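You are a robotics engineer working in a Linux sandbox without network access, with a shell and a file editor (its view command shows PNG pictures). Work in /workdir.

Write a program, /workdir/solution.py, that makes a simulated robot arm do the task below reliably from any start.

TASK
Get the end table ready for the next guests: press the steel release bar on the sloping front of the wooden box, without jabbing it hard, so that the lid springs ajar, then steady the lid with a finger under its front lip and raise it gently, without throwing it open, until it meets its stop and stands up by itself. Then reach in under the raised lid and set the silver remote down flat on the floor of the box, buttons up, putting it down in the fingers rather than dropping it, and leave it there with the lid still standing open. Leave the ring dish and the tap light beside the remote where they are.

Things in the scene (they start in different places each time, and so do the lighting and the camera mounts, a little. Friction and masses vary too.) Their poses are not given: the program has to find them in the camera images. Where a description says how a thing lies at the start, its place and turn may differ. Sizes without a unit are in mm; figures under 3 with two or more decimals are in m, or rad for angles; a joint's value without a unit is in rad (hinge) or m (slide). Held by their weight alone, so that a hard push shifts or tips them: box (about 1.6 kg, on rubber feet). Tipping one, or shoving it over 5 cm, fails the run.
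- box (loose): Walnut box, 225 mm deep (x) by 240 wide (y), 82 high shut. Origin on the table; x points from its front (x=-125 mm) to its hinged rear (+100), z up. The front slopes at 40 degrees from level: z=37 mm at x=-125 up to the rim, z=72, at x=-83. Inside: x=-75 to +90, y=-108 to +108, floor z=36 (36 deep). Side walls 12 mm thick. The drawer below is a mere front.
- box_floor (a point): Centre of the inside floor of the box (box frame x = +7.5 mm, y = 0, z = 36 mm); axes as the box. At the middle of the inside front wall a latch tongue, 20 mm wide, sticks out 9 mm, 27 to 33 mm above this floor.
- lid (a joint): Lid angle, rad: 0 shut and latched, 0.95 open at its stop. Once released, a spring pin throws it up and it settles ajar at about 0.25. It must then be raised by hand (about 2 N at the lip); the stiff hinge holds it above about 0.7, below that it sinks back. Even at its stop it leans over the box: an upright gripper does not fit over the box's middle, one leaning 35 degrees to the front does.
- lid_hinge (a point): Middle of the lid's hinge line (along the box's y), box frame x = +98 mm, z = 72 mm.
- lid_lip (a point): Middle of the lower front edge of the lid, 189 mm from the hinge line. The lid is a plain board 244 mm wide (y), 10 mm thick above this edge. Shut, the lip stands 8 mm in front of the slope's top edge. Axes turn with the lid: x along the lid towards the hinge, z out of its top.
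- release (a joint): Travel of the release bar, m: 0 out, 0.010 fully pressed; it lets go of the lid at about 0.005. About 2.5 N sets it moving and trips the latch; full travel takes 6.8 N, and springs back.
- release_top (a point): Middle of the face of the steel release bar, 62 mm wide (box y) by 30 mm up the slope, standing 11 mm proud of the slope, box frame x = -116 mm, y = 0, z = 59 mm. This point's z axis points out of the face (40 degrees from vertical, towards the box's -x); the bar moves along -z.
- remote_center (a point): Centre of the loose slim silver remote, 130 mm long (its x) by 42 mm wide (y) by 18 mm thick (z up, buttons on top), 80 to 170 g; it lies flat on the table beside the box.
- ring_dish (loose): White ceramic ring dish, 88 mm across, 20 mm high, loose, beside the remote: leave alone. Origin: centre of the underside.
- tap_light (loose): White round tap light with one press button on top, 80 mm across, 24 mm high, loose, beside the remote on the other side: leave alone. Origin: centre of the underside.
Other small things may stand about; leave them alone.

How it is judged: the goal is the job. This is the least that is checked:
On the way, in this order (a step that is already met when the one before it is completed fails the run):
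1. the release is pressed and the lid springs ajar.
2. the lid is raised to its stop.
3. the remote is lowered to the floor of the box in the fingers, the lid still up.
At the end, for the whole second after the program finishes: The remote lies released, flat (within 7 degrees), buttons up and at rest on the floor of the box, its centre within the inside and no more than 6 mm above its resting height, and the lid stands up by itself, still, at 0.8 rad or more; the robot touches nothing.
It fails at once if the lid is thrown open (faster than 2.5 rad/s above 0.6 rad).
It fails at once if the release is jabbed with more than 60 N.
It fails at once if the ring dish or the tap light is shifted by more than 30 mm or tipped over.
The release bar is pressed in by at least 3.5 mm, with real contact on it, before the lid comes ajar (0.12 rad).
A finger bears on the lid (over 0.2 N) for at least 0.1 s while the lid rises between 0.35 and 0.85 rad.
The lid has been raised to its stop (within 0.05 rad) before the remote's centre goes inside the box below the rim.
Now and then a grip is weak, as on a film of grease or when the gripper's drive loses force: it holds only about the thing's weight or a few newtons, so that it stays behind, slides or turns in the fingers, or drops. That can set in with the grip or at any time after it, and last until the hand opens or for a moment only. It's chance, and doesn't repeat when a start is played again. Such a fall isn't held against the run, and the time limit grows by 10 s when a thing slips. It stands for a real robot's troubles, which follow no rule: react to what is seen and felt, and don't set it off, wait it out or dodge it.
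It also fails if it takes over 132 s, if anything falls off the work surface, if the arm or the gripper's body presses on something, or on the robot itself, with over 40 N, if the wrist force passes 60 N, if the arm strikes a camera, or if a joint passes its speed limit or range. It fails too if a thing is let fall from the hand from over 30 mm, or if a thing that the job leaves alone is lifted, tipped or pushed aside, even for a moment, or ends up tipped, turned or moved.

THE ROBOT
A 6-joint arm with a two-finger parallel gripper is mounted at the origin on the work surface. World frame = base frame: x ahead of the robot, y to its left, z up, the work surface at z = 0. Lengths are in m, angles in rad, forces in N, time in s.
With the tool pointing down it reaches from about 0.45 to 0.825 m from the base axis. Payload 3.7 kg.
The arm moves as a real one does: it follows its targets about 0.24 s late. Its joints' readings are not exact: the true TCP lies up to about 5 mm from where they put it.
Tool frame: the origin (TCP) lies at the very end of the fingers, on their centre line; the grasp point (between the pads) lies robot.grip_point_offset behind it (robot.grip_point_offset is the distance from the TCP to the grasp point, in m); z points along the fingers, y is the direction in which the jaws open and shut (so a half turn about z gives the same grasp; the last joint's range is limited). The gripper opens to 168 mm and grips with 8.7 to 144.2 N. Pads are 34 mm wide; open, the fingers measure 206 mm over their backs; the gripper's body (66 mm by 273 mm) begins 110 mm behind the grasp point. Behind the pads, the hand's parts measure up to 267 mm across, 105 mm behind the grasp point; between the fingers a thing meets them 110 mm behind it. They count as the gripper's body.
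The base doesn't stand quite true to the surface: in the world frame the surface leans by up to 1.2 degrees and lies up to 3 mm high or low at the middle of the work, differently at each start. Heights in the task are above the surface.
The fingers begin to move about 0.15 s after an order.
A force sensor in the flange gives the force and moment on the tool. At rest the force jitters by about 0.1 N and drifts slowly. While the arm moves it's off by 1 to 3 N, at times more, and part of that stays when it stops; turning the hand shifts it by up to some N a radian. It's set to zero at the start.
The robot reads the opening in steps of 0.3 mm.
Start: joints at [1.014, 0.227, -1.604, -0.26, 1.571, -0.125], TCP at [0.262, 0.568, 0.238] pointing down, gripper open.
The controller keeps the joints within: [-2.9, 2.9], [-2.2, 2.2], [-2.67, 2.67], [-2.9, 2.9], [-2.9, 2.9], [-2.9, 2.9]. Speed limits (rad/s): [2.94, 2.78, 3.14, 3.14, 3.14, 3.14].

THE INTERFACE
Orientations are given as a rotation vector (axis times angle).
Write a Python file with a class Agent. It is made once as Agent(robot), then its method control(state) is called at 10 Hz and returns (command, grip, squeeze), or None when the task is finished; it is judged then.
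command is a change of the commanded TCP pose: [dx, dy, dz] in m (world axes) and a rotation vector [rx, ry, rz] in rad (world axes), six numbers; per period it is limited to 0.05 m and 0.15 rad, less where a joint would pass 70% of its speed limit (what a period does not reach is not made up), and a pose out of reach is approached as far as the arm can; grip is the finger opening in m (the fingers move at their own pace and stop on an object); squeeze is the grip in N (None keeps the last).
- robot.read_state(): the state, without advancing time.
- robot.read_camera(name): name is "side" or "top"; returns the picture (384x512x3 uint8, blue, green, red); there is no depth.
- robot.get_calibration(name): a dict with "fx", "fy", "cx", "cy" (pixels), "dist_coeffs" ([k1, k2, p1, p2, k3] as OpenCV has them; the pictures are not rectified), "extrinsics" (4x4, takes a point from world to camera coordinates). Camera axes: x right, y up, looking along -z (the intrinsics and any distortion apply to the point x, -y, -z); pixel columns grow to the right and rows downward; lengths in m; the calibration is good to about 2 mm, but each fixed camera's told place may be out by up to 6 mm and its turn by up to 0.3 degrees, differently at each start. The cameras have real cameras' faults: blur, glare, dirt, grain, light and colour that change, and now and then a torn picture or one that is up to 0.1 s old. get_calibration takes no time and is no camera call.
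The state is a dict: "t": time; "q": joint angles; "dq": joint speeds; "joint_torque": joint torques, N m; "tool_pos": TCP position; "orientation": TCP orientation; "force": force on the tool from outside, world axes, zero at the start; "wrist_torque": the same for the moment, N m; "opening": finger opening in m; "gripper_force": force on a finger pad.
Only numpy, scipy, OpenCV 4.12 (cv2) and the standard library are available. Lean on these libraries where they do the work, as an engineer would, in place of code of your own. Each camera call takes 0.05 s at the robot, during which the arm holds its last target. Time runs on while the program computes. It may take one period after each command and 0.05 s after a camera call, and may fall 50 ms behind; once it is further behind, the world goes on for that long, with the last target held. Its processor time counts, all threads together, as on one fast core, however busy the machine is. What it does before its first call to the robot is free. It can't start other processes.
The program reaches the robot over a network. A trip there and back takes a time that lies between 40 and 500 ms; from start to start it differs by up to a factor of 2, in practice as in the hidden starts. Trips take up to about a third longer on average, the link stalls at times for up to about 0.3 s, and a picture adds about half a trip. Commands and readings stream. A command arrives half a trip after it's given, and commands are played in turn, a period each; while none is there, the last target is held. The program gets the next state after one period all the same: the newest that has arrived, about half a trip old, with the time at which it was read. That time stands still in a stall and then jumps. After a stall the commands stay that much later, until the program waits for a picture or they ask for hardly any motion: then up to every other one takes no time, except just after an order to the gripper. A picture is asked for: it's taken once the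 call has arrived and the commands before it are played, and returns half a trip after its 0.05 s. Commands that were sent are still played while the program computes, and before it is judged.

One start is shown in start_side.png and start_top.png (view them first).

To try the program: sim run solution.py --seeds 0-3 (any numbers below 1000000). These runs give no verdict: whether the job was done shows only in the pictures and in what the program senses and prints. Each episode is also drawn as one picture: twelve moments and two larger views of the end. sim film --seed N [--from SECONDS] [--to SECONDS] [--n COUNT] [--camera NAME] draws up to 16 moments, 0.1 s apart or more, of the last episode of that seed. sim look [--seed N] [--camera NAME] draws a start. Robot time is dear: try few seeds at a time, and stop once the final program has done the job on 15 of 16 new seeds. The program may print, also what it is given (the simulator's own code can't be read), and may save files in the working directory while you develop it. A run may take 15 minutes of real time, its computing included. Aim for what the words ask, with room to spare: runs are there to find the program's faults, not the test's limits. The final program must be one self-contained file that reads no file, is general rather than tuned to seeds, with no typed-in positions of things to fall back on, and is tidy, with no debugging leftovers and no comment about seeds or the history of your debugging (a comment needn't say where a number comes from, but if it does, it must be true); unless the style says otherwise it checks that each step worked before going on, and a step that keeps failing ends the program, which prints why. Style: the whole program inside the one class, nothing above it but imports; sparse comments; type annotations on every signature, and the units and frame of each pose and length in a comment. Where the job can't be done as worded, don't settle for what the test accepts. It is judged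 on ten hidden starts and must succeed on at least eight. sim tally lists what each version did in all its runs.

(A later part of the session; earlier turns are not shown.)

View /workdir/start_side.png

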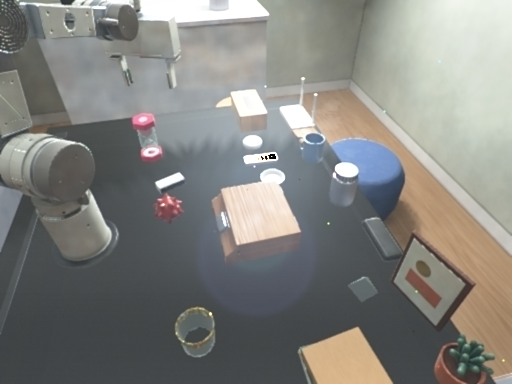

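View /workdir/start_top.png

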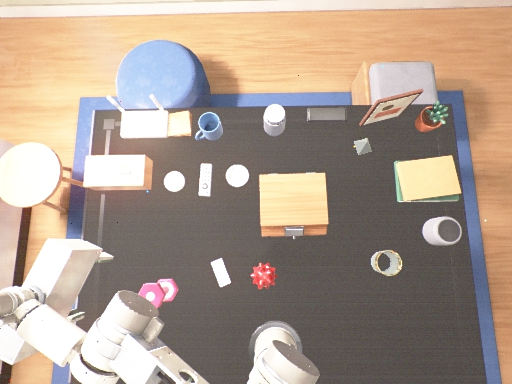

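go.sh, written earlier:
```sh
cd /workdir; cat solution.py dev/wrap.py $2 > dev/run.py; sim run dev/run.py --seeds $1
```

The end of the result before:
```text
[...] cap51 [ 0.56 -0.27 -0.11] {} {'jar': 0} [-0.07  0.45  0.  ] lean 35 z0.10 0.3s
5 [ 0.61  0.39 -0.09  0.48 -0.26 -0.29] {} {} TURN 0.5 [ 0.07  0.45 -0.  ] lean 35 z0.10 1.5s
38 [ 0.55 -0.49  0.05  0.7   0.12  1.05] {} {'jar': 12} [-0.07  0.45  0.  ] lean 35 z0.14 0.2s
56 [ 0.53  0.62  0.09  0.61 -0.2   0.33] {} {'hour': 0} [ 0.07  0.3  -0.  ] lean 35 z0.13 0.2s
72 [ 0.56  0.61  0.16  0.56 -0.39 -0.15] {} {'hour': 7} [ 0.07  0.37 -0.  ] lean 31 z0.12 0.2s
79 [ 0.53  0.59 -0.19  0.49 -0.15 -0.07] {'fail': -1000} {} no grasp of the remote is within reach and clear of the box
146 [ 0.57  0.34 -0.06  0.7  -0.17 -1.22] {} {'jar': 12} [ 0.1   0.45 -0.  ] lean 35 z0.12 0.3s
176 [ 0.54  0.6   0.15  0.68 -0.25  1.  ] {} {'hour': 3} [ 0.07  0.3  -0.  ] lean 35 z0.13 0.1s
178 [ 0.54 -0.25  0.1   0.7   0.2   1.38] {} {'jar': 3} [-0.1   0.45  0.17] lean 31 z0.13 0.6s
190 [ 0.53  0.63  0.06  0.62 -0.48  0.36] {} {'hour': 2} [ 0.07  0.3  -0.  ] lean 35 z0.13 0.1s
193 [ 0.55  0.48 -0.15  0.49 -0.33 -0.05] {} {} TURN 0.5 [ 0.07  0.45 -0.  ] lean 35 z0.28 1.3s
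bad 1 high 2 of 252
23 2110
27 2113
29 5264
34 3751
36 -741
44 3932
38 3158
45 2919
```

```bash
cd /workdir; python3 - <<'E'
import pickle,subprocess,cv2,numpy as np
caps={k:pickle.load(open(f'data/cap{k}.pkl','rb'))[1]['top'][0].astype('f4') for k in range(20,52)}
m={}
for s in list(range(21,30))+list(range(33,39))+list(range(42,47)):
    p=subprocess.run(f'sim look --seed {s} --camera top',shell=True,capture_output=True,text=True).stdout.split()[-1]
    im=cv2.imread(p).astype('f4'); m[min(caps,key=lambda k:np.abs(caps[k]-im).mean())]=s
print({k:m.get(k) for k in(23,27,29,34,36,44,38,45)})
E
```

```text
{23: 21, 27: 26, 29: 29, 34: 35, 36: 36, 44: 44, 38: 38, 45: 46}
```

```bash
cd /workdir; bash dev/go.sh 26,35,36,44 | cut -c1-150
```

```text
seed 26: ran (65.66 s, 1.66 s of it while the program computed)
  peaks (forces smoothed over 0.04 s; joint_speed as a share of its limit): {'wrist_N': 14.6, 'joint_speed': 0.32}
  printed:
    [  1.2] fit b81 l93 r63 s71 t98 box [569. 132.  85.] lid -0.000 tcp [-0. -0. -0.] table [ 616. -144.    9.] [ 1.7 -1.1  0.   0.   0.  -0.2]
    [  1.2] lift [ 0.1  0.3 -0. ]
    [  7.0] fit h90 b68 l87 r67 s70 t98 box [574. 134.  84.] lid -0.000 tcp [-1.9 -0.1 -1.7] table [ 621. -143.    9.] [ 3.4  3.   0.   0.   0.  -0.3]
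    [ 11.2] feel True 6.1 expected 15.0
    [ 16.1] fit h86 b67 l84 r67 s64 t98 box [573. 134.  81.] lid 0.238 tcp [-1.9 -0.  -1.7] table [ 621. -143.    9.] [ 3.8  3.3  0.   0.   0.  -0.3]
    [ 25.3] feel True 3.8 expected 6.0
    [ 29.8] fit h64 b77 l73 r70 s61 t91 box [573. 133.  81.] lid 0.955 tcp [-1.6 -1.  -2.6] table [ 621. -144.    9.] [ 4.4  2.8  0.   0.   0.  -0.3]
    [ 29.8] pick [0.61 3.14]
    [ 37.1] fit h89 b83 l78 r89 s68 t91 box [574. 133.  82.] lid 0.958 tcp [-2.3 -0.4 -2. ] table [ 622. -144.    9.] [ 5.1  3.4  0.   0.   0.  -0.3]
    [ 42.4] feel True 6.6 expected 7.0
    [ 47.2] hold [5.  0.6 1.1 2.5 3.6 4.6 4.9 4.1 2.9 3.3 3.  2.6]
    [ 47.2] fit h96 b82 l77 r77 s75 t89 box [574. 133.  82.] lid 0.961 tcp [-2.3 -0.5 -2. ] hand [-11.  -0.  -4.] [-0.4  0.1  0.1 -0.2 -0.5 -0.1]
    [ 57.8] feel True 5.5 expected 5.0
    [ 64.0] fit h74 b75 l67 r80 s67 t87 box [574. 133.  81.] lid 0.960 tcp [-1.5 -1.3 -2.2] box [  4. -39.  45.] [-4.2 -1.4 -0.6 -0.3 -0.1  4.3]
    Done: the remote lies in the box and the lid stands open.
    /workdir/data/run_2113.pkl
seed 35: ran (84.57 s, 2.75 s of it while the program computed)
  peaks (forces smoothed over 0.04 s; joint_speed as a share of its limit): {'wrist_N': 34.25, 'joint_speed': 0.31}
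  printed:
    [  0.9] fit b85 l78 r83 s81 t83 box [ 451. -284.  178.] lid 0.000 tcp [ 0. -0.  0.] table [532.  97.   9.] [-3.4 -2.7 -0.  -0.  -0.   1.8]
    [  0.9] lift [-0.07  0.45  0.  ]
    [  7.7] fit h100 b71 l81 r87 s76 t92 box [ 453. -284.  179.] lid 0.000 tcp [-0.9  0.9 -1.2] table [534.  96.   9.] [-3.3 -4.8 -0.  -0.  -0.   1.8]
    [ 11.3] feel True 5.6 expected 15.0
    [ 15.4] fit h94 b68 l81 r87 s68 t93 box [ 453. -284.  178.] lid 0.243 tcp [-1.   1.3 -1.5] table [534.  96.   9.] [-3.3 -4.9  0.  -0.  -0.   1.8]
    [ 24.8] feel True 6.9 expected 6.0
    [ 28.4] fit h94 b78 l83 r87 s77 t92 box [ 453. -284.  179.] lid 0.945 tcp [-0.6  1.2 -1.5] table [534.  96.   9.] [-3.3 -5.2  0.  -0.  -0.   1.8]
    [ 28.4] pick [0.54 0.  ]
    [ 34.5] fit h91 b82 l74 r81 s76 t86 box [ 453. -283.  180.] lid 0.948 tcp [-2.6  0.6 -2.3] table [534.  97.   9.] [-3.1 -4.6  0.  -0.  -0.   1.8]
    [ 41.1] feel True 10.3 expected 7.0
    [ 43.3] ALARM 0.025232 [-0.6 -1.4 -1.6]
    [ 49.7] fit h71 b85 l76 r83 s69 t92 box [ 452. -283.  181.] lid 0.949 tcp [-0.3 -1.8 -3. ] table [534.  96.   6.] [-3.3 -1.3 -2.5 -0.3 -3.4  2. ]
    [ 49.7] fit r80 s60 t100 box [ 452. -283.  181.] lid 0.949 tcp [-0.3 -1.8 -3. ] table [534.  96.   9.] [ 0.   0.1  0.  -0.  -0.  -0.1]
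    Trying again: the remote slipped out of the fingers.
    [ 49.7] pick [0.54 0.  ]
    [ 55.2] fit h94 b83 l77 r81 s78 t89 box [ 452. -283.  180.] lid 0.950 tcp [-3.1  0.1 -2.9] table [534.  96.   9.] [ 0.1  0.1  0.  -0.  -0.  -0.1]
    [ 61.9] feel True 10.8 expected 7.0
    [ 66.0] hold [6.4 3.1 4.4 5.1 6.1 6.3 6.9 7.8 3.8 2.3 2.3 1. ]
    [ 66.0] fit h85 b81 l75 r100 s77 t85 box [ 452. -283.  181.] lid 0.951 tcp [-3.2  0.1 -3. ] hand [-10.  -0.  -3.] [-0.5  0.1 -0.4 -0.1 -0.7 -0.1]
    [ 78.2] feel True 5.5 expected 5.0
    [ 83.0] fit h94 b81 l82 r80 s78 t90 box [ 452. -283.  180.] lid 0.951 tcp [-2.1  1.5 -2.9] box [  9. -39.  44.] [ 0.5 -0.3 -1.4 -0.3 -0.7 -1.5]
    Done: the remote lies in the box and the lid stands open.
    /workdir/data/run_3751.pkl
seed 36: stopped at 42.34 s: the force at the wrist passed 60 N (42.34 s, 1.43 s of it while the program computed)
  peaks (forces smoothed over 0.04 s; joint_speed as a share of its limit): {'wrist_N': 60.47, 'joint_speed': 0.32}
  printed:
    [  1.1] fit b56 l92 r90 s74 t91 box [493. 253. -37.] lid -0.000 tcp [-0.  0. -0.] table [ 472. -108.    9.] [-4.1 -0.2  0.   0.   0.  -1.6]
    [  1.1] lift [ 0.07  0.45 -0.  ]
    [  6.1] fit h78 b46 l92 r90 s74 t92 box [494. 254. -37.] lid -0.000 tcp [-0.9 -0.2 -0.8] table [ 473. -107.    9.] [-3.2  1.4  0.   0.   0.  -1.6]
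    [  9.9] feel True 5.1 expected 15.0
    [ 14.6] fit h79 b53 l93 r90 s74 t91 box [493. 255. -39.] lid 0.245 tcp [-0.9 -0.1 -0.7] table [ 473. -107.    9.] [-3.4  1.7  0.   0.   0.  -1.6]
    [ 25.6] feel True 7.2 expected 6.0
    [ 30.0] fit h93 b78 l79 r87 s76 t90 box [493. 254. -40.] lid 0.964 tcp [-1.2 -0.4 -1.6] table [ 472. -107.    9.] [-3.6  1.4  0.   0.   0.  -1.6]
    [ 30.0] pick None
    [ 30.0] pick [0.54 3.14]
    [ 35.9] fit h91 b80 l89 r92 s77 t94 box [493. 254. -42.] lid 0.965 tcp [-2.   0.4 -1.8] table [ 473. -108.    9.] [-3.1  0.8  0.   0.   0.  -1.5]
    [ 42.0] feel True 7.9 expected 7.0
seed 44: ran (70.0 s, 1.95 s of it while the program computed)
  peaks (forces smoothed over 0.04 s; joint_speed as a share of its limit): {'wrist_N': 32.09, 'joint_speed': 0.32}
  printed:
    [  1.3] fit b71 l93 r83 s82 t86 box [467. 282. 191.] lid -0.000 tcp [ 0.  0. -0.] table [ 548. -227.    9.] [-5.9 -0.9  0.   0.  -0.  -2.1]
    [  1.3] lift [ 0.1  0.3 -0. ]
    [  6.6] fit h71 b52 l92 r90 s76 t86 box [466. 287. 193.] lid -0.000 tcp [-0.6 -1.  -1. ] table [ 548. -223.    9.] [-2.6  1.4  0.   0.  -0.  -2.1]
    [ 10.7] feel True 5.3 expected 15.0
    [ 15.7] fit h75 b67 l85 r93 s69 t96 box [466. 287. 192.] lid 0.238 tcp [-0.9 -1.  -1.2] table [ 548. -223.    9.] [-2.5  1.6  0.   0.  -0.  -2.1]
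    [ 25.7] feel True 3.4 expected 6.0
    [ 30.1] fit h85 b91 l67 r87 s78 t85 box [466. 288. 185.] lid 0.935 tcp [-0.5 -1.3 -1.6] table [ 547. -223.    9.] [-2.3  1.8  0.   0.  -0.  -2.1]
    [ 30.1] pick [0.61 3.14]
    [ 37.0] fit h97 b93 l78 r95 s93 t88 box [466. 286. 187.] lid 0.944 tcp [-2.8  0.1 -2.1] table [ 547. -224.    9.] [-4.2  1.3  0.   0.  -0.  -2.1]
    [ 43.2] feel True 8.3 expected 7.0
    [ 48.1] hold [6.4 1.3 2.1 3.1 6.2 7.  6.8 5.4 4.2 2.6 2.9 2.6]
    [ 48.1] fit h100 b98 l82 r100 s94 t94 box [466. 286. 188.] lid 0.948 tcp [-2.9  0.1 -2.3] hand [-11.   0.  -3.] [ 0.4 -0.4 -0.1  0.1 -0.1 -0.1]
    [ 62.0] feel True 5.2 expected 5.0
    [ 68.3] fit h79 b83 l68 r85 s70 t88 box [466. 286. 182.] lid 0.950 tcp [-1.8 -1.8 -3.2] box [  7. -38.  44.] [-1.2  0.  -1.9  0.2  0.1  0.5]
    Done: the remote lies in the box and the lid stands open.
    /workdir/data/run_3932.pkl
seed 26 drawn, picture: /workdir/pics/film_69_26.png
seed 35 drawn, picture: /workdir/pics/film_69_35.png
seed 36 drawn, picture: /workdir/pics/film_69_36.png
seed 44 drawn, picture: /workdir/pics/film_69_44.png
4 run
```

```bash
cd /workdir; cat -n solution.py | sed -n 1,420p
```

```bash
cd /workdir; cat -n solution.py | sed -n '421,$p'
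```

```bash
cd /workdir; cat dev/wrap.py dev/tr.py dev/go.sh dev/ed.py; sim tally; ls data | tail -40
```

```text
     1	import itertools
     2	from typing import Any, Callable, Generator, Optional, Sequence
     3	
     4	import cv2
     5	import numpy as np
     6	from scipy.optimize import least_squares
     7	from scipy.spatial.transform import Rotation
     8	
     9	
    10	class Agent:
    11	    """Opens the push-to-release box and lays the remote inside it.
    12	
    13	    Lengths are in m, angles in rad, forces in N. A pose is a 4x4 matrix, in the world
    14	    frame unless noted. The hand frame is the tool frame; when the hand leans, its x axis
    15	    points out of the fingers' upper face. A path is an array of joint angles, one row a point.
    16	    """
    17	
    18	    Steps = Generator[tuple, None, Any]
    19	
    20	    class Failure(Exception):
    21	        """A step could not be done."""
    22	
    23	    # Arm links (m), fitted to logged joint angles and TCP poses.
    24	    SHOULDER, UPPER_ARM, FOREARM, OFFSET, WRIST, TOOL = .30958, .3346, .32574, .078, .23016, .31339
    25	    FLANGE = np.array([[0., -1, 0], [0, 0, -1], [1, 0, 0]])  # tool axes in the last link
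    26	
    27	    # Cuboids as (low corner, high corner), m, each in the frame of its own part.
    28	    HAND_BODY = ((-.033, -.1367, -.2608), (.033, .1367, -.1296))
    29	    LID_BOARD = ((-.189, -.122, 0), (.002, .122, .010))  # origin on the hinge line
    30	    REMOTE_BODY = ((-.065, -.021, -.009), (.065, .021, .009))
    31	    BOX_WALLS = (((-.125, -.12, 0), (.1, .12, .036)), ((-.083, -.12, 0), (-.075, .12, .072)),
    32	                 ((.09, -.12, 0), (.1, .12, .072)), ((-.083, -.12, 0), (.1, -.108, .072)),
    33	                 ((-.083, .108, 0), (.1, .12, .072)), ((-.104, -.12, 0), (-.08, .12, .054)))
    34	    BOX_PROFILE = ((-.125, .002), (-.125, .037), (-.083, .072), (.1, .072), (.1, .002))  # x, z; m, box frame
    35	    HINGE, BAR, FLOOR = (.098, 0, .072), (-.116, 0, .059), (.0075, 0, .036)  # m, box frame
    36	    LIP, FINGER_HALF, FINGER_THICK, REMOTE_HALF = .189, .017, .019, .009  # m
    37	    SLOPE, LID_STOP = np.radians(40), .95  # rad
    38	    PICK_OPENING, LIFT_OFF = .064, .055  # m; the second is how far the remote is first raised
    39	    DOWN = np.array([0, 0, -1.])
    40	    ROOM = .014  # m, of planned clearance that counts as ample
    41	    TIP_GAP = .003  # m, of the fingers' lowest edge above the underside of the held remote
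    42	
    43	    # Layout of the estimate: camera corrections (turn, shift), joint offsets, the table
    44	    # (height, two tilts), the box on it (x, y, yaw), the lid angle, the remote's correction.
    45	    CAMERA = {"side": slice(0, 6), "top": slice(6, 12)}
    46	    JOINTS, TABLE, BOX, LID, REMOTE = slice(12, 18), slice(18, 21), slice(21, 24), 24, slice(25, 31)
    47	    PROFILE = np.arange(-9, 9.01, .5)  # px, samples across an edge
    48	    # Spreads (m, rad; its own frame) of the remote lying flat, lying anyhow, and in the fingers.
    49	    LYING = (.02, .02, 1e-4, 1e-3, 1e-3, .2)
    50	    FALLEN = (.02, .02, .008, .03, .12, .2)
    51	    HELD = (.004, .001, .003, .02, .05, .02)
    52	
    53	    def __init__(self, robot: Any) -> None:
    54	        self.robot = robot
    55	        self.calibration = {name: robot.get_calibration(name) for name in self.CAMERA}
    56	        self.lens = {name: np.array([[c["fx"], 0, c["cx"]], [0, c["fy"], c["cy"]], [0, 0, 1]])
    57	                     for name, c in self.calibration.items()}
    58	        self.x = np.zeros(31)
    59	        spread = ([.002] * 3 + [.003] * 3) * 2 + [.003] * 6 + [.002, .01, .01]
    60	        self.cov = np.diag(np.square(spread + [1] * 10))
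    61	        self.remote_on, self.remote_pose = "table", np.eye(4)  # a part, and the pose in its frame
    62	        self.fallen = False  # whether the remote has landed away from where it lay
    63	        self.edges = {"box": self.pieces(self.box_edges()),
    64	                      "lid": self.pieces(self.cuboid_edges(self.LID_BOARD)),
    65	                      "remote": self.pieces(self.cuboid_edges(self.REMOTE_BODY))}
    66	        self.pictures: dict[str, np.ndarray] = {}
    67	        self.clutter = np.zeros((0, 3))  # m, world points that may be taken up by other things
    68	        self.state: dict[str, Any] = {}
    69	        self.target = np.zeros(6)  # rad, joint readings last commanded
    70	        self.grip, self.squeeze = 0., 20.  # m, N
    71	        self.steps = self.job()
    72	
    73	    def control(self, state: dict[str, Any]) -> Optional[tuple]:
    74	        self.state = state
    75	        try:
    76	            return next(self.steps, None)
    77	        except self.Failure as reason:
    78	            print(f"Giving up: {reason}")
    79	            return None
    80	
    81	    # ---- geometry
    82	
    83	    @staticmethod
    84	    def pose(position: Sequence[float] = (0, 0, 0), turn: Sequence[float] = (0, 0, 0)) -> np.ndarray:
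    85	        """Pose from a position (m) and a rotation vector (rad), both in the parent frame."""
    86	        matrix = np.eye(4)
    87	        matrix[:3, :3] = cv2.Rodrigues(np.array(turn, float))[0]
    88	        matrix[:3, 3] = position
    89	        return matrix
    90	
    91	    @staticmethod
    92	    def apply(pose: np.ndarray, points: Any) -> np.ndarray:
    93	        return np.asarray(points) @ pose[:3, :3].T + pose[:3, 3]
    94	
    95	    def leaning(self, position: Sequence[float], lean: float) -> np.ndarray:
    96	        """Hand pose in a parent frame (m): pointing down, tilted by lean (rad) towards its +x."""
    97	        return self.pose(position, (0, -lean, 0)) @ np.diag([1, -1, -1, 1])
    98	
    99	    def links(self, q: np.ndarray) -> list[np.ndarray]:
   100	        """World poses of the upper arm, the forearm, the wrist link and the hand."""
   101	        upper = self.pose((0, 0, self.SHOULDER), (0, 0, q[0])) @ self.pose(turn=(0, q[1], 0))
   102	        fore = upper @ self.pose((0, 0, self.UPPER_ARM), (0, -q[2], 0))
   103	        wrist = fore @ self.pose((0, 0, self.FOREARM), (0, q[3], 0))
   104	        hand = (wrist @ self.pose((0, self.OFFSET, self.WRIST), (0, 0, q[4]))
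   105	                @ self.pose((0, -self.TOOL, 0), (0, -q[5], 0)))
   106	        hand[:3, :3] = hand[:3, :3] @ self.FLANGE
   107	        return [upper, fore, wrist, hand]
   108	
   109	    def joints(self, hand: np.ndarray) -> np.ndarray:
   110	        """Joint angles (elbow up) for a world pose of the hand; a straight elbow if out of reach."""
   111	        centre = hand[:3, 3] - self.TOOL * hand[:3, 2]
   112	        out = np.sqrt(max(centre[0] ** 2 + centre[1] ** 2 - self.OFFSET ** 2, 0))
   113	        q1 = np.arctan2(centre[1], centre[0]) - np.arctan2(self.OFFSET, out)
   114	        turn = self.pose(turn=(0, 0, -q1))[:3, :3] @ hand[:3, :3] @ self.FLANGE.T
   115	        pitch, q5, spin = Rotation.from_matrix(turn).as_euler("YZY")
   116	        dx = out - self.WRIST * np.sin(pitch)
   117	        dz = centre[2] - self.SHOULDER - self.WRIST * np.cos(pitch)
   118	        a, b = self.UPPER_ARM, self.FOREARM
   119	        bend = np.arccos(np.clip((dx * dx + dz * dz - a * a - b * b) / (2 * a * b), -1, 1))
   120	        q2 = np.arctan2(dx, dz) - np.arctan2(b * np.sin(bend), a + b * np.cos(bend))
   121	        return np.array([q1, q2, -bend, pitch - q2 - bend, q5, -spin])
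   122	
   123	    def frames(self, x: Optional[np.ndarray] = None) -> dict[str, np.ndarray]:
   124	        """World poses of all parts, for the estimate x and the latest joint readings."""
   125	        x = self.x if x is None else x
   126	        height, tilt_x, tilt_y = x[self.TABLE]
   127	        box_x, box_y, box_yaw = x[self.BOX]
   128	        parts = dict(zip(("upper", "fore", "wrist", "hand"), self.links(self.state["q"] + x[self.JOINTS])))
   129	        # The table's height and tilts are taken 0.6 m ahead of the base, mid-reach.
   130	        parts["table"] = self.pose((.6, 0, height), (tilt_x, tilt_y, 0)) @ self.pose((-.6, 0, 0))
   131	        parts["box"] = parts["table"] @ self.pose((box_x, box_y, 0), (0, 0, box_yaw))
   132	        parts["lid"] = parts["box"] @ self.pose(self.HINGE, (0, x[self.LID], 0))
   133	        parts["remote"] = (parts[self.remote_on] @ self.remote_pose
   134	                           @ self.pose(x[self.REMOTE][:3], x[self.REMOTE][3:]))
   135	        return parts
   136	
   137	    def solids(self, opening: float) -> dict[str, list]:
   138	        """Cuboids (m) that fill each part, in that part's frame."""
   139	        w, inner, outer = self.FINGER_HALF, opening / 2, opening / 2 + self.FINGER_THICK
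   140	        return {"box": list(self.BOX_WALLS), "lid": [self.LID_BOARD], "remote": [self.REMOTE_BODY],
   141	                "hand": [self.HAND_BODY, ((-.04, -.04, -.38), (.04, .04, -.26)),
   142	                         ((-.028, -outer - .03, -.13), (.028, outer + .03, -.116)),
   143	                         ((-w, inner, -.12), (w, outer, 0)), ((-w, -outer, -.12), (w, -inner, 0))],
   144	                "wrist": [((-.05, -.08, -.05), (.05, .11, .05)), ((-.04, .04, 0), (.04, .115, .24))],
   145	                "fore": [((-.05, -.05, 0), (.05, .05, .33))],
   146	                "upper": [((-.075, -.11, -.075), (.075, .11, .41))]}
   147	
   148	    @staticmethod
   149	    def cuboid_edges(cuboid: tuple) -> list[tuple]:
   150	        corners = list(itertools.product(*zip(*cuboid)))
   151	        return [(corners[i], corners[i | bit]) for i in range(8) for bit in (1, 2, 4) if not i & bit]
   152	
   153	    def box_edges(self) -> list[tuple]:
   154	        """Outer edges of the box's body, m, box frame."""
   155	        ring = self.BOX_PROFILE
   156	        across = [((x, -.12, z), (x, .12, z)) for x, z in ring]
   157	        return across + [((a[0], y, a[1]), (b[0], y, b[1]))
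   158	                         for y in (-.12, .12) for a, b in zip(ring, ring[1:] + ring[:1])]
   159	
   160	    def hand_edges(self, opening: float) -> list[tuple]:
   161	        """Edges of the hand's body and of the fingers' backs, m, hand frame."""
   162	        w, back = self.FINGER_HALF, opening / 2 + self.FINGER_THICK
   163	        rim = ((-w, -.1), (-w, 0), (w, 0), (w, -.1))
   164	        return self.cuboid_edges(self.HAND_BODY) + [((a[0], y, a[1]), (b[0], y, b[1]))
   165	                                                    for y in (-back, back) for a, b in zip(rim, rim[1:])]
   166	
   167	    @staticmethod
   168	    def pieces(edges: list[tuple]) -> np.ndarray:
   169	        """Cuts edges into pieces of about 0.035 m; returns five points on each piece."""
   170	        result = []
   171	        for a, b in np.array(edges, float):
   172	            count = int(round(np.linalg.norm(b - a) / .035))
   173	            result += [a + np.outer((k + np.linspace(.15, .85, 5)) / count, b - a) for k in range(count)]
   174	        return np.array(result)
   175	
   176	    # ---- vision
   177	
   178	    def view(self, name: str, x: np.ndarray) -> np.ndarray:
   179	        """Takes world points (m) to the corrected camera's OpenCV frame."""
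   180	        fix = x[self.CAMERA[name]]
   181	        return self.pose(fix[3:], fix[:3]) @ np.diag([1, -1, -1, 1]) @ self.calibration[name]["extrinsics"]
   182	
   183	    def project(self, name: str, to_camera: np.ndarray, points: np.ndarray) -> np.ndarray:
   184	        rays = self.apply(to_camera, points) @ self.lens[name].T
   185	        return rays[..., :2] / rays[..., 2:]
   186	
   187	    def photograph(self) -> None:
   188	        self.edges["hand"] = self.pieces(self.hand_edges(self.state["opening"]))
   189	        for name in self.CAMERA:
   190	            raw = self.robot.read_camera(name).copy()
   191	            # The brightest glare comes out black.
   192	            burnt = cv2.dilate(np.uint8(raw.max(2) < 12), np.ones((3, 3), np.uint8)) > 0
   193	            raw[burnt & (cv2.dilate(raw.min(2), np.ones((9, 9), np.uint8)) > 250)] = 255
   194	            flat = cv2.undistort(np.float32(raw), self.lens[name], np.asarray(self.calibration[name]["dist_coeffs"]))
   195	            self.pictures[name] = cv2.GaussianBlur(flat, (0, 0), .6)
   196	        # The arm has come to rest by now, so its readings show where its target really is.
   197	        self.state = self.robot.read_state()
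   198	        self.target = np.array(self.state["q"])
   199	
   200	    def unhidden(self, name: str, parts: dict[str, np.ndarray], points: np.ndarray, outline: str = "") -> np.ndarray:
   201	        """Which world points (m) the camera sees past the known solids, with no `outline` part behind."""
   202	        eye = np.linalg.inv(self.view(name, self.x))[:3, 3]
   203	        seen = np.ones(points.shape[:-1], bool)
   204	        for part, cuboids in self.solids(self.state["opening"]).items():
   205	            inverse = np.linalg.inv(parts[part])
   206	            start = self.apply(inverse, eye)
   207	            ray = (self.apply(inverse, points) - start + 1e-12)[..., None, :]
   208	            low, high = np.array(cuboids).transpose(1, 0, 2)
   209	            a, b = (low + 3e-4 - start) / ray, (high - 3e-4 - start) / ray
   210	            enter, leave = np.minimum(a, b).max(-1), np.maximum(a, b).min(-1)
   211	            seen &= ~((enter < leave) & ((enter < 1) | (part == outline))).any(-1)
   212	        return seen
   213	
   214	    def scan(self, name: str, part: str, parts: dict[str, np.ndarray]) -> tuple[np.ndarray, ...]:
   215	        """Visible edge pieces of a part: model points, pixels, normals, contrast across them."""
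   216	        model = self.edges[part]
   217	        pixels = self.project(name, self.view(name, self.x) @ parts[part], model)
   218	        along = pixels[:, -1] - pixels[:, 0]
   219	        length = np.linalg.norm(along, axis=1)
   220	        height, width = self.pictures[name].shape[:2]
   221	        outline = part if part == "hand" else ""  # the hand's inner edges have misleading trim
   222	        keep = ((length > 3) & ((pixels > 10) & (pixels < (width - 10, height - 10))).all((1, 2))
   223	                & self.unhidden(name, parts, self.apply(parts[part], model[:, ::2]), outline).all(1))
   224	        model, pixels = model[keep], pixels[keep]
   225	        normal = along[keep, ::-1] * (1, -1) / length[keep, None]
   226	        contrast = np.zeros((len(model), len(self.PROFILE)))
   227	        if len(model):
   228	            grid = pixels[:, :, None] + self.PROFILE[:, None] * normal[:, None, None]
   229	            colours = cv2.remap(self.pictures[name], np.float32(grid.reshape(len(model), -1, 2)),
   230	                                None, cv2.INTER_CUBIC).reshape(*grid.shape[:3], 3).mean(1)
   231	            contrast = np.linalg.norm(np.gradient(colours, .5, axis=1), axis=2)
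   232	        return model[:, 2], pixels[:, 2], normal, contrast
   233	
   234	    def best_shift(self, normal: np.ndarray, contrast: np.ndarray, reach: float) -> tuple[np.ndarray, float]:
   235	        """The picture shift (px, within reach) that puts most pieces on edges, and its score."""
   236	        steps = np.arange(-reach, reach + .01, .5)
   237	        shifts = np.stack(np.meshgrid(steps, steps), -1).reshape(-1, 2)
   238	        index = np.rint((shifts @ normal.T - self.PROFILE[0]) * 2).astype(int)
   239	        strength = contrast / (contrast + 30)
   240	        strength = strength - strength.mean(1, keepdims=True)
   241	        score = strength[np.arange(len(normal)), index].sum(1)
   242	        best = np.argmax(score * (1 - .004 * (shifts ** 2).sum(1)))
   243	        return shifts[best], float(score[best])
   244	
   245	    def choose(self, part: str, options: Sequence, put: Callable[[Any], None], reach: float, favour: float = 1) -> None:
   246	        """Puts into the estimate the option for a part that the pictures support best, favouring the first."""
   247	        scores = []
   248	        for option in options:
   249	            put(option)
   250	            parts = self.frames()
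   251	            scores.append(sum(self.best_shift(*self.scan(name, part, parts)[2:], reach)[1] for name in self.CAMERA))
   252	        scores[0] *= favour
   253	        put(options[int(np.argmax(scores))])
   254	
   255	    def match(self, name: str, part: str, reach: float) -> tuple:
   256	        """Model points, the edge pixels found for them, their normals, and the number sought."""
   257	        model, pixels, normal, contrast = self.scan(name, part, self.frames())
   258	        expected = normal @ self.best_shift(normal, contrast, reach)[0]
   259	        before, middle, after = contrast[:, :-2], contrast[:, 1:-1], contrast[:, 2:]
   260	        offset = self.PROFILE[1:-1] + .25 * (after - before) / np.maximum(2 * middle - before - after, 1e-6)
   261	        miss = np.abs(offset - expected[:, None])
   262	        peak = (middle > before) & (middle >= after) & (middle > 8) & (miss < 1.3 + .1 * reach)
   263	        merit = peak * np.sqrt(middle) / (1 + miss ** 2)
   264	        rows = np.flatnonzero(peak.any(1))
   265	        found = pixels[rows] + normal[rows] * offset[rows, merit[rows].argmax(1), None]
   266	        return model[rows], found, normal[rows], len(model)
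   267	
   268	    def fit(self, names: Sequence[str], reach: float) -> dict[str, float]:
   269	        """Fits the estimate to the named parts' edges; returns the share that agrees, by part and by camera."""
   270	        prior, whiten = self.x.copy(), np.linalg.inv(np.linalg.cholesky(self.cov))
   271	
   272	        def misses(x: np.ndarray) -> dict[tuple, np.ndarray]:
   273	            parts = self.frames(x)
   274	            views = {name: self.view(name, x) for name in self.CAMERA}
   275	            return {(name, part): ((self.project(name, views[name] @ parts[part], model) - found) * normal).sum(1)
   276	                    for (name, part), (model, found, normal, _) in matches.items()}
   277	
   278	        def residuals(x: np.ndarray) -> np.ndarray:
   279	            soft = .5 * np.arcsinh(np.concatenate(list(misses(x).values())) / .5)
   280	            return np.concatenate([soft / .7, whiten @ (x - prior)])
   281	
   282	        for span in (reach, reach // 2, 0):
   283	            matches = {(name, part): self.match(name, part, span) for name in self.CAMERA for part in names}
   284	            result = least_squares(residuals, self.x, method="lm", ftol=1e-3, x_scale="jac")
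   285	            self.x = result.x
   286	        self.cov = np.linalg.inv(result.jac.T @ result.jac)
   287	        left = misses(self.x)
   288	        return {label: sum((np.abs(left[key]) < .8).sum() for key in left if label in key)
   289	                / max(sum(matches[key][3] for key in left if label in key), 6) for label in (*names, *self.CAMERA)}
   290	
   291	    def put(self, index: Any, value: Any, spread: Any) -> None:
   292	        """Replaces some entries of the estimate by a guess with the given spread."""
   293	        self.x[index] = value
   294	        self.cov[index, :] = self.cov[:, index] = 0
   295	        entries = np.arange(len(self.x))[index]
   296	        self.cov[entries, entries] = np.square(spread)
   297	
   298	    def put_remote(self, parent: str, pose: np.ndarray, spread: Sequence[float]) -> None:
   299	        """Guesses the remote's pose in the frame of the part that bears it."""
   300	        self.remote_on, self.remote_pose = parent, pose
   301	        self.put(self.REMOTE, 0, spread)
   302	
   303	    def rectangles(self, size: tuple[float, float], height: float, yaws: np.ndarray, band: float) -> list[tuple]:
   304	        """Likeliest bright rectangles within reach in the top picture, as (x, y, yaw), table frame.
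   305	
   306	        The size, the height above the table and the width of the bands compared are in m.
   307	        """
   308	        cell, count = .004, 330  # m per cell, cells per side
   309	        picture = self.pictures["top"] @ np.float32([.1, .3, .6])
   310	        to_camera = self.view("top", self.x) @ self.frames()["table"]
   311	        half, width, grid = np.array(size) / 2 / cell, int(round(band / cell)), np.arange(count) * cell
   312	        found = []
   313	        for yaw in yaws:
   314	            plane = self.pose((.55, 0, height), (0, 0, yaw)) @ self.pose((-grid[-1] / 2, -grid[-1] / 2, 0))
   315	            warp = self.lens["top"] @ (to_camera @ plane)[:3, [0, 1, 3]] * (cell, cell, 1)
   316	            flat = cv2.warpPerspective(picture, warp, (count, count), flags=cv2.INTER_LINEAR | cv2.WARP_INVERSE_MAP)
   317	            score = np.zeros_like(flat)
   318	            for axis in (0, 1):
   319	                long = int(half[1 - axis]) | 1
   320	                mean = cv2.blur(flat, (long, width) if axis else (width, long))
   321	                for side, end in itertools.product((-1, 1), repeat=2):
   322	                    inner, outer = (np.roll(mean, (int(round(side * (half[axis] + gap))), end * (long // 2)),
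   323	                                            (1 - axis, axis)) for gap in (-width / 2 - .5, width / 2 + .5))
   324	                    score += np.log(np.maximum(inner - outer, 0) + 6)
   325	            xs, ys = (plane[k, 3] + np.add.outer(plane[k, 1] * grid, plane[k, 0] * grid) for k in (0, 1))
   326	            score *= (np.abs(np.hypot(xs, ys) - .62) < .22) & (xs > .2)
   327	            for _ in range(2):
   328	                _, value, _, (column, row) = cv2.minMaxLoc(score)
   329	                found.append((value, xs[row, column], ys[row, column], yaw))
   330	                cv2.circle(score, (column, row), 12, 0, -1)
   331	        result: list[tuple] = []
   332	        for _, x, y, yaw in sorted(found, reverse=True):
   333	            if all(np.hypot(x - other[0], y - other[1]) > .04 for other in result):
   334	                result.append((x, y, yaw))
   335	        return result[:3]
   336	
   337	    def remotes_on_table(self) -> list[np.ndarray]:
   338	        """Likeliest poses of the remote lying on the table, table frame."""
   339	        places = self.rectangles((.13, .042), .016, np.radians(np.arange(-90, 90, 6)), .008)
   340	        return [self.pose((x, y, self.REMOTE_HALF), (0, 0, yaw)) for x, y, yaw in places]
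   341	
   342	    def map_clutter(self) -> None:
   343	        """Keeps the upper points (world) of columns that stand out from the table in both pictures."""
   344	        parts = self.frames()
   345	        columns = np.mgrid[.1:.95:.015, -.7:.7:.015, .02:.19:.02].reshape(3, -1, 9).transpose(1, 2, 0)
   346	        feet = columns[:, 0]
   347	        # Leave out the base, the box, and the remote with the low dish and light beside it.
   348	        known = np.hypot(feet[:, 0], feet[:, 1]) < .2
   349	        for part, extent in (("box", (.15, .15)), ("remote", (.085, .19))):
   350	            known |= (np.abs(self.apply(np.linalg.inv(parts[part]), feet)[:, :2]) < extent).all(1)
   351	        columns = columns[~known]
   352	        filled = np.ones(columns.shape[:2], bool)
   353	        for name, picture in self.pictures.items():
   354	            smooth = cv2.GaussianBlur(picture, (0, 0), 1.2)
   355	            bright = cv2.morphologyEx(smooth, cv2.MORPH_TOPHAT, np.ones((51, 51), np.uint8)).max(2) > 45
   356	            edged = cv2.morphologyEx(smooth, cv2.MORPH_GRADIENT, np.ones((3, 3), np.uint8)).max(2) > 18
   357	            mask = cv2.morphologyEx(np.uint8(bright | edged), cv2.MORPH_CLOSE, np.ones((11, 11), np.uint8))
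   358	            mask = cv2.erode(mask, np.ones((3, 3), np.uint8))
   359	            pixels = np.float32(self.project(name, self.view(name, self.x), columns))
   360	            filled &= cv2.remap(mask, pixels, None, cv2.INTER_NEAREST) > 0
   361	        self.clutter = columns[:, 3:][np.logical_and.accumulate(filled, axis=1)[:, 3:]]
   362	
   363	    def survey(self) -> None:
   364	        """Finds the shut box and the remote."""
   365	        start, cov = self.x, self.cov
   366	        for _ in range(3):
   367	            self.x, self.cov = start.copy(), cov.copy()
   368	            self.photograph()
   369	            self.put(self.LID, 0, 1e-4)
   370	            places = self.rectangles((.222, .244), .075, np.radians(np.arange(-40, 41, 4)), .012)
   371	            # The box's origin lies 0.011 m behind the middle of its outline.
   372	            boxes = [(x + .011 * np.cos(yaw), y + .011 * np.sin(yaw), yaw) for x, y, yaw in places]
   373	            self.choose("lid", boxes, lambda box: self.put(self.BOX, box, (.03, .03, .1)), 5)
   374	            self.choose("remote", self.remotes_on_table(), lambda at: self.put_remote("table", at, self.LYING), 5)
   375	            share = self.fit(("box", "lid", "remote"), 6)
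   376	            if share["lid"] > .55 and min(share["remote"], share["side"], share["top"]) > .45:
   377	                self.map_clutter()
   378	                return
   379	        raise self.Failure("the box and the remote cannot both be found in the pictures")
   380	
   381	    def look(self, needed: str = "hand", guess: Optional[Callable[[], None]] = None) -> Steps:
   382	        """Refits everything from new pictures, after an optional search; says if `needed` was seen."""
   383	        yield from self.settle()
   384	        self.cov[self.BOX, self.BOX] += np.diag([.003, .003, .015]) ** 2  # it may have been nudged
   385	        for last_try in (False, True):
   386	            self.photograph()
   387	            if guess:
   388	                guess()
   389	            x, cov, names = self.x, self.cov, ["hand", "box", "lid", "remote"]
   390	            share = self.fit(names, 4)
   391	            if min(share[needed], share["side"], share["top"]) < .45 and not last_try:
   392	                self.x, self.cov = x, cov
   393	                continue
   394	            seen = [part for part in names if share[part] > .35]
   395	            if any(share[part] for part in names if part not in seen):
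   396	                self.x, self.cov = x, cov
   397	                if seen:
   398	                    self.fit(seen, 4)
   399	            return needed in seen
   400	
   401	    def lid_angle(self) -> Steps:
   402	        """Measures the lid's angle (rad)."""
   403	        def guess() -> None:
   404	            self.choose("lid", np.arange(0, 1.01, .03), lambda angle: self.put(self.LID, angle, .05), 2)
   405	
   406	        if not (yield from self.look("lid", guess)):
   407	            raise self.Failure("the lid cannot be made out in the pictures")
   408	        return self.x[self.LID]
   409	
   410	    def still_held(self, held: np.ndarray) -> Steps:
   411	        """Whether the grip is firm and the remote has kept the pose `held` in the hand frame."""
   412	        def guess() -> None:
   413	            turned = [held @ self.pose((0, 0, -.004), (0, pitch, 0)) for pitch in np.arange(-1, 1.01, .2)]
   414	            self.choose("remote", [held] + turned, lambda at: self.put_remote("hand", at, self.HELD), 1.5, 1.3)
   415	
   416	        seen = yield from self.look("remote", guess)
   417	        change = np.linalg.inv(held) @ self.remote_in("hand")
   418	        moved = seen and (abs(change[0, 3]) > .01 or change[2, 3] < -.007 or change[2, 2] < np.cos(.17))
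   419	        return not moved and self.state["gripper_force"] > self.squeeze / 2
   420
```

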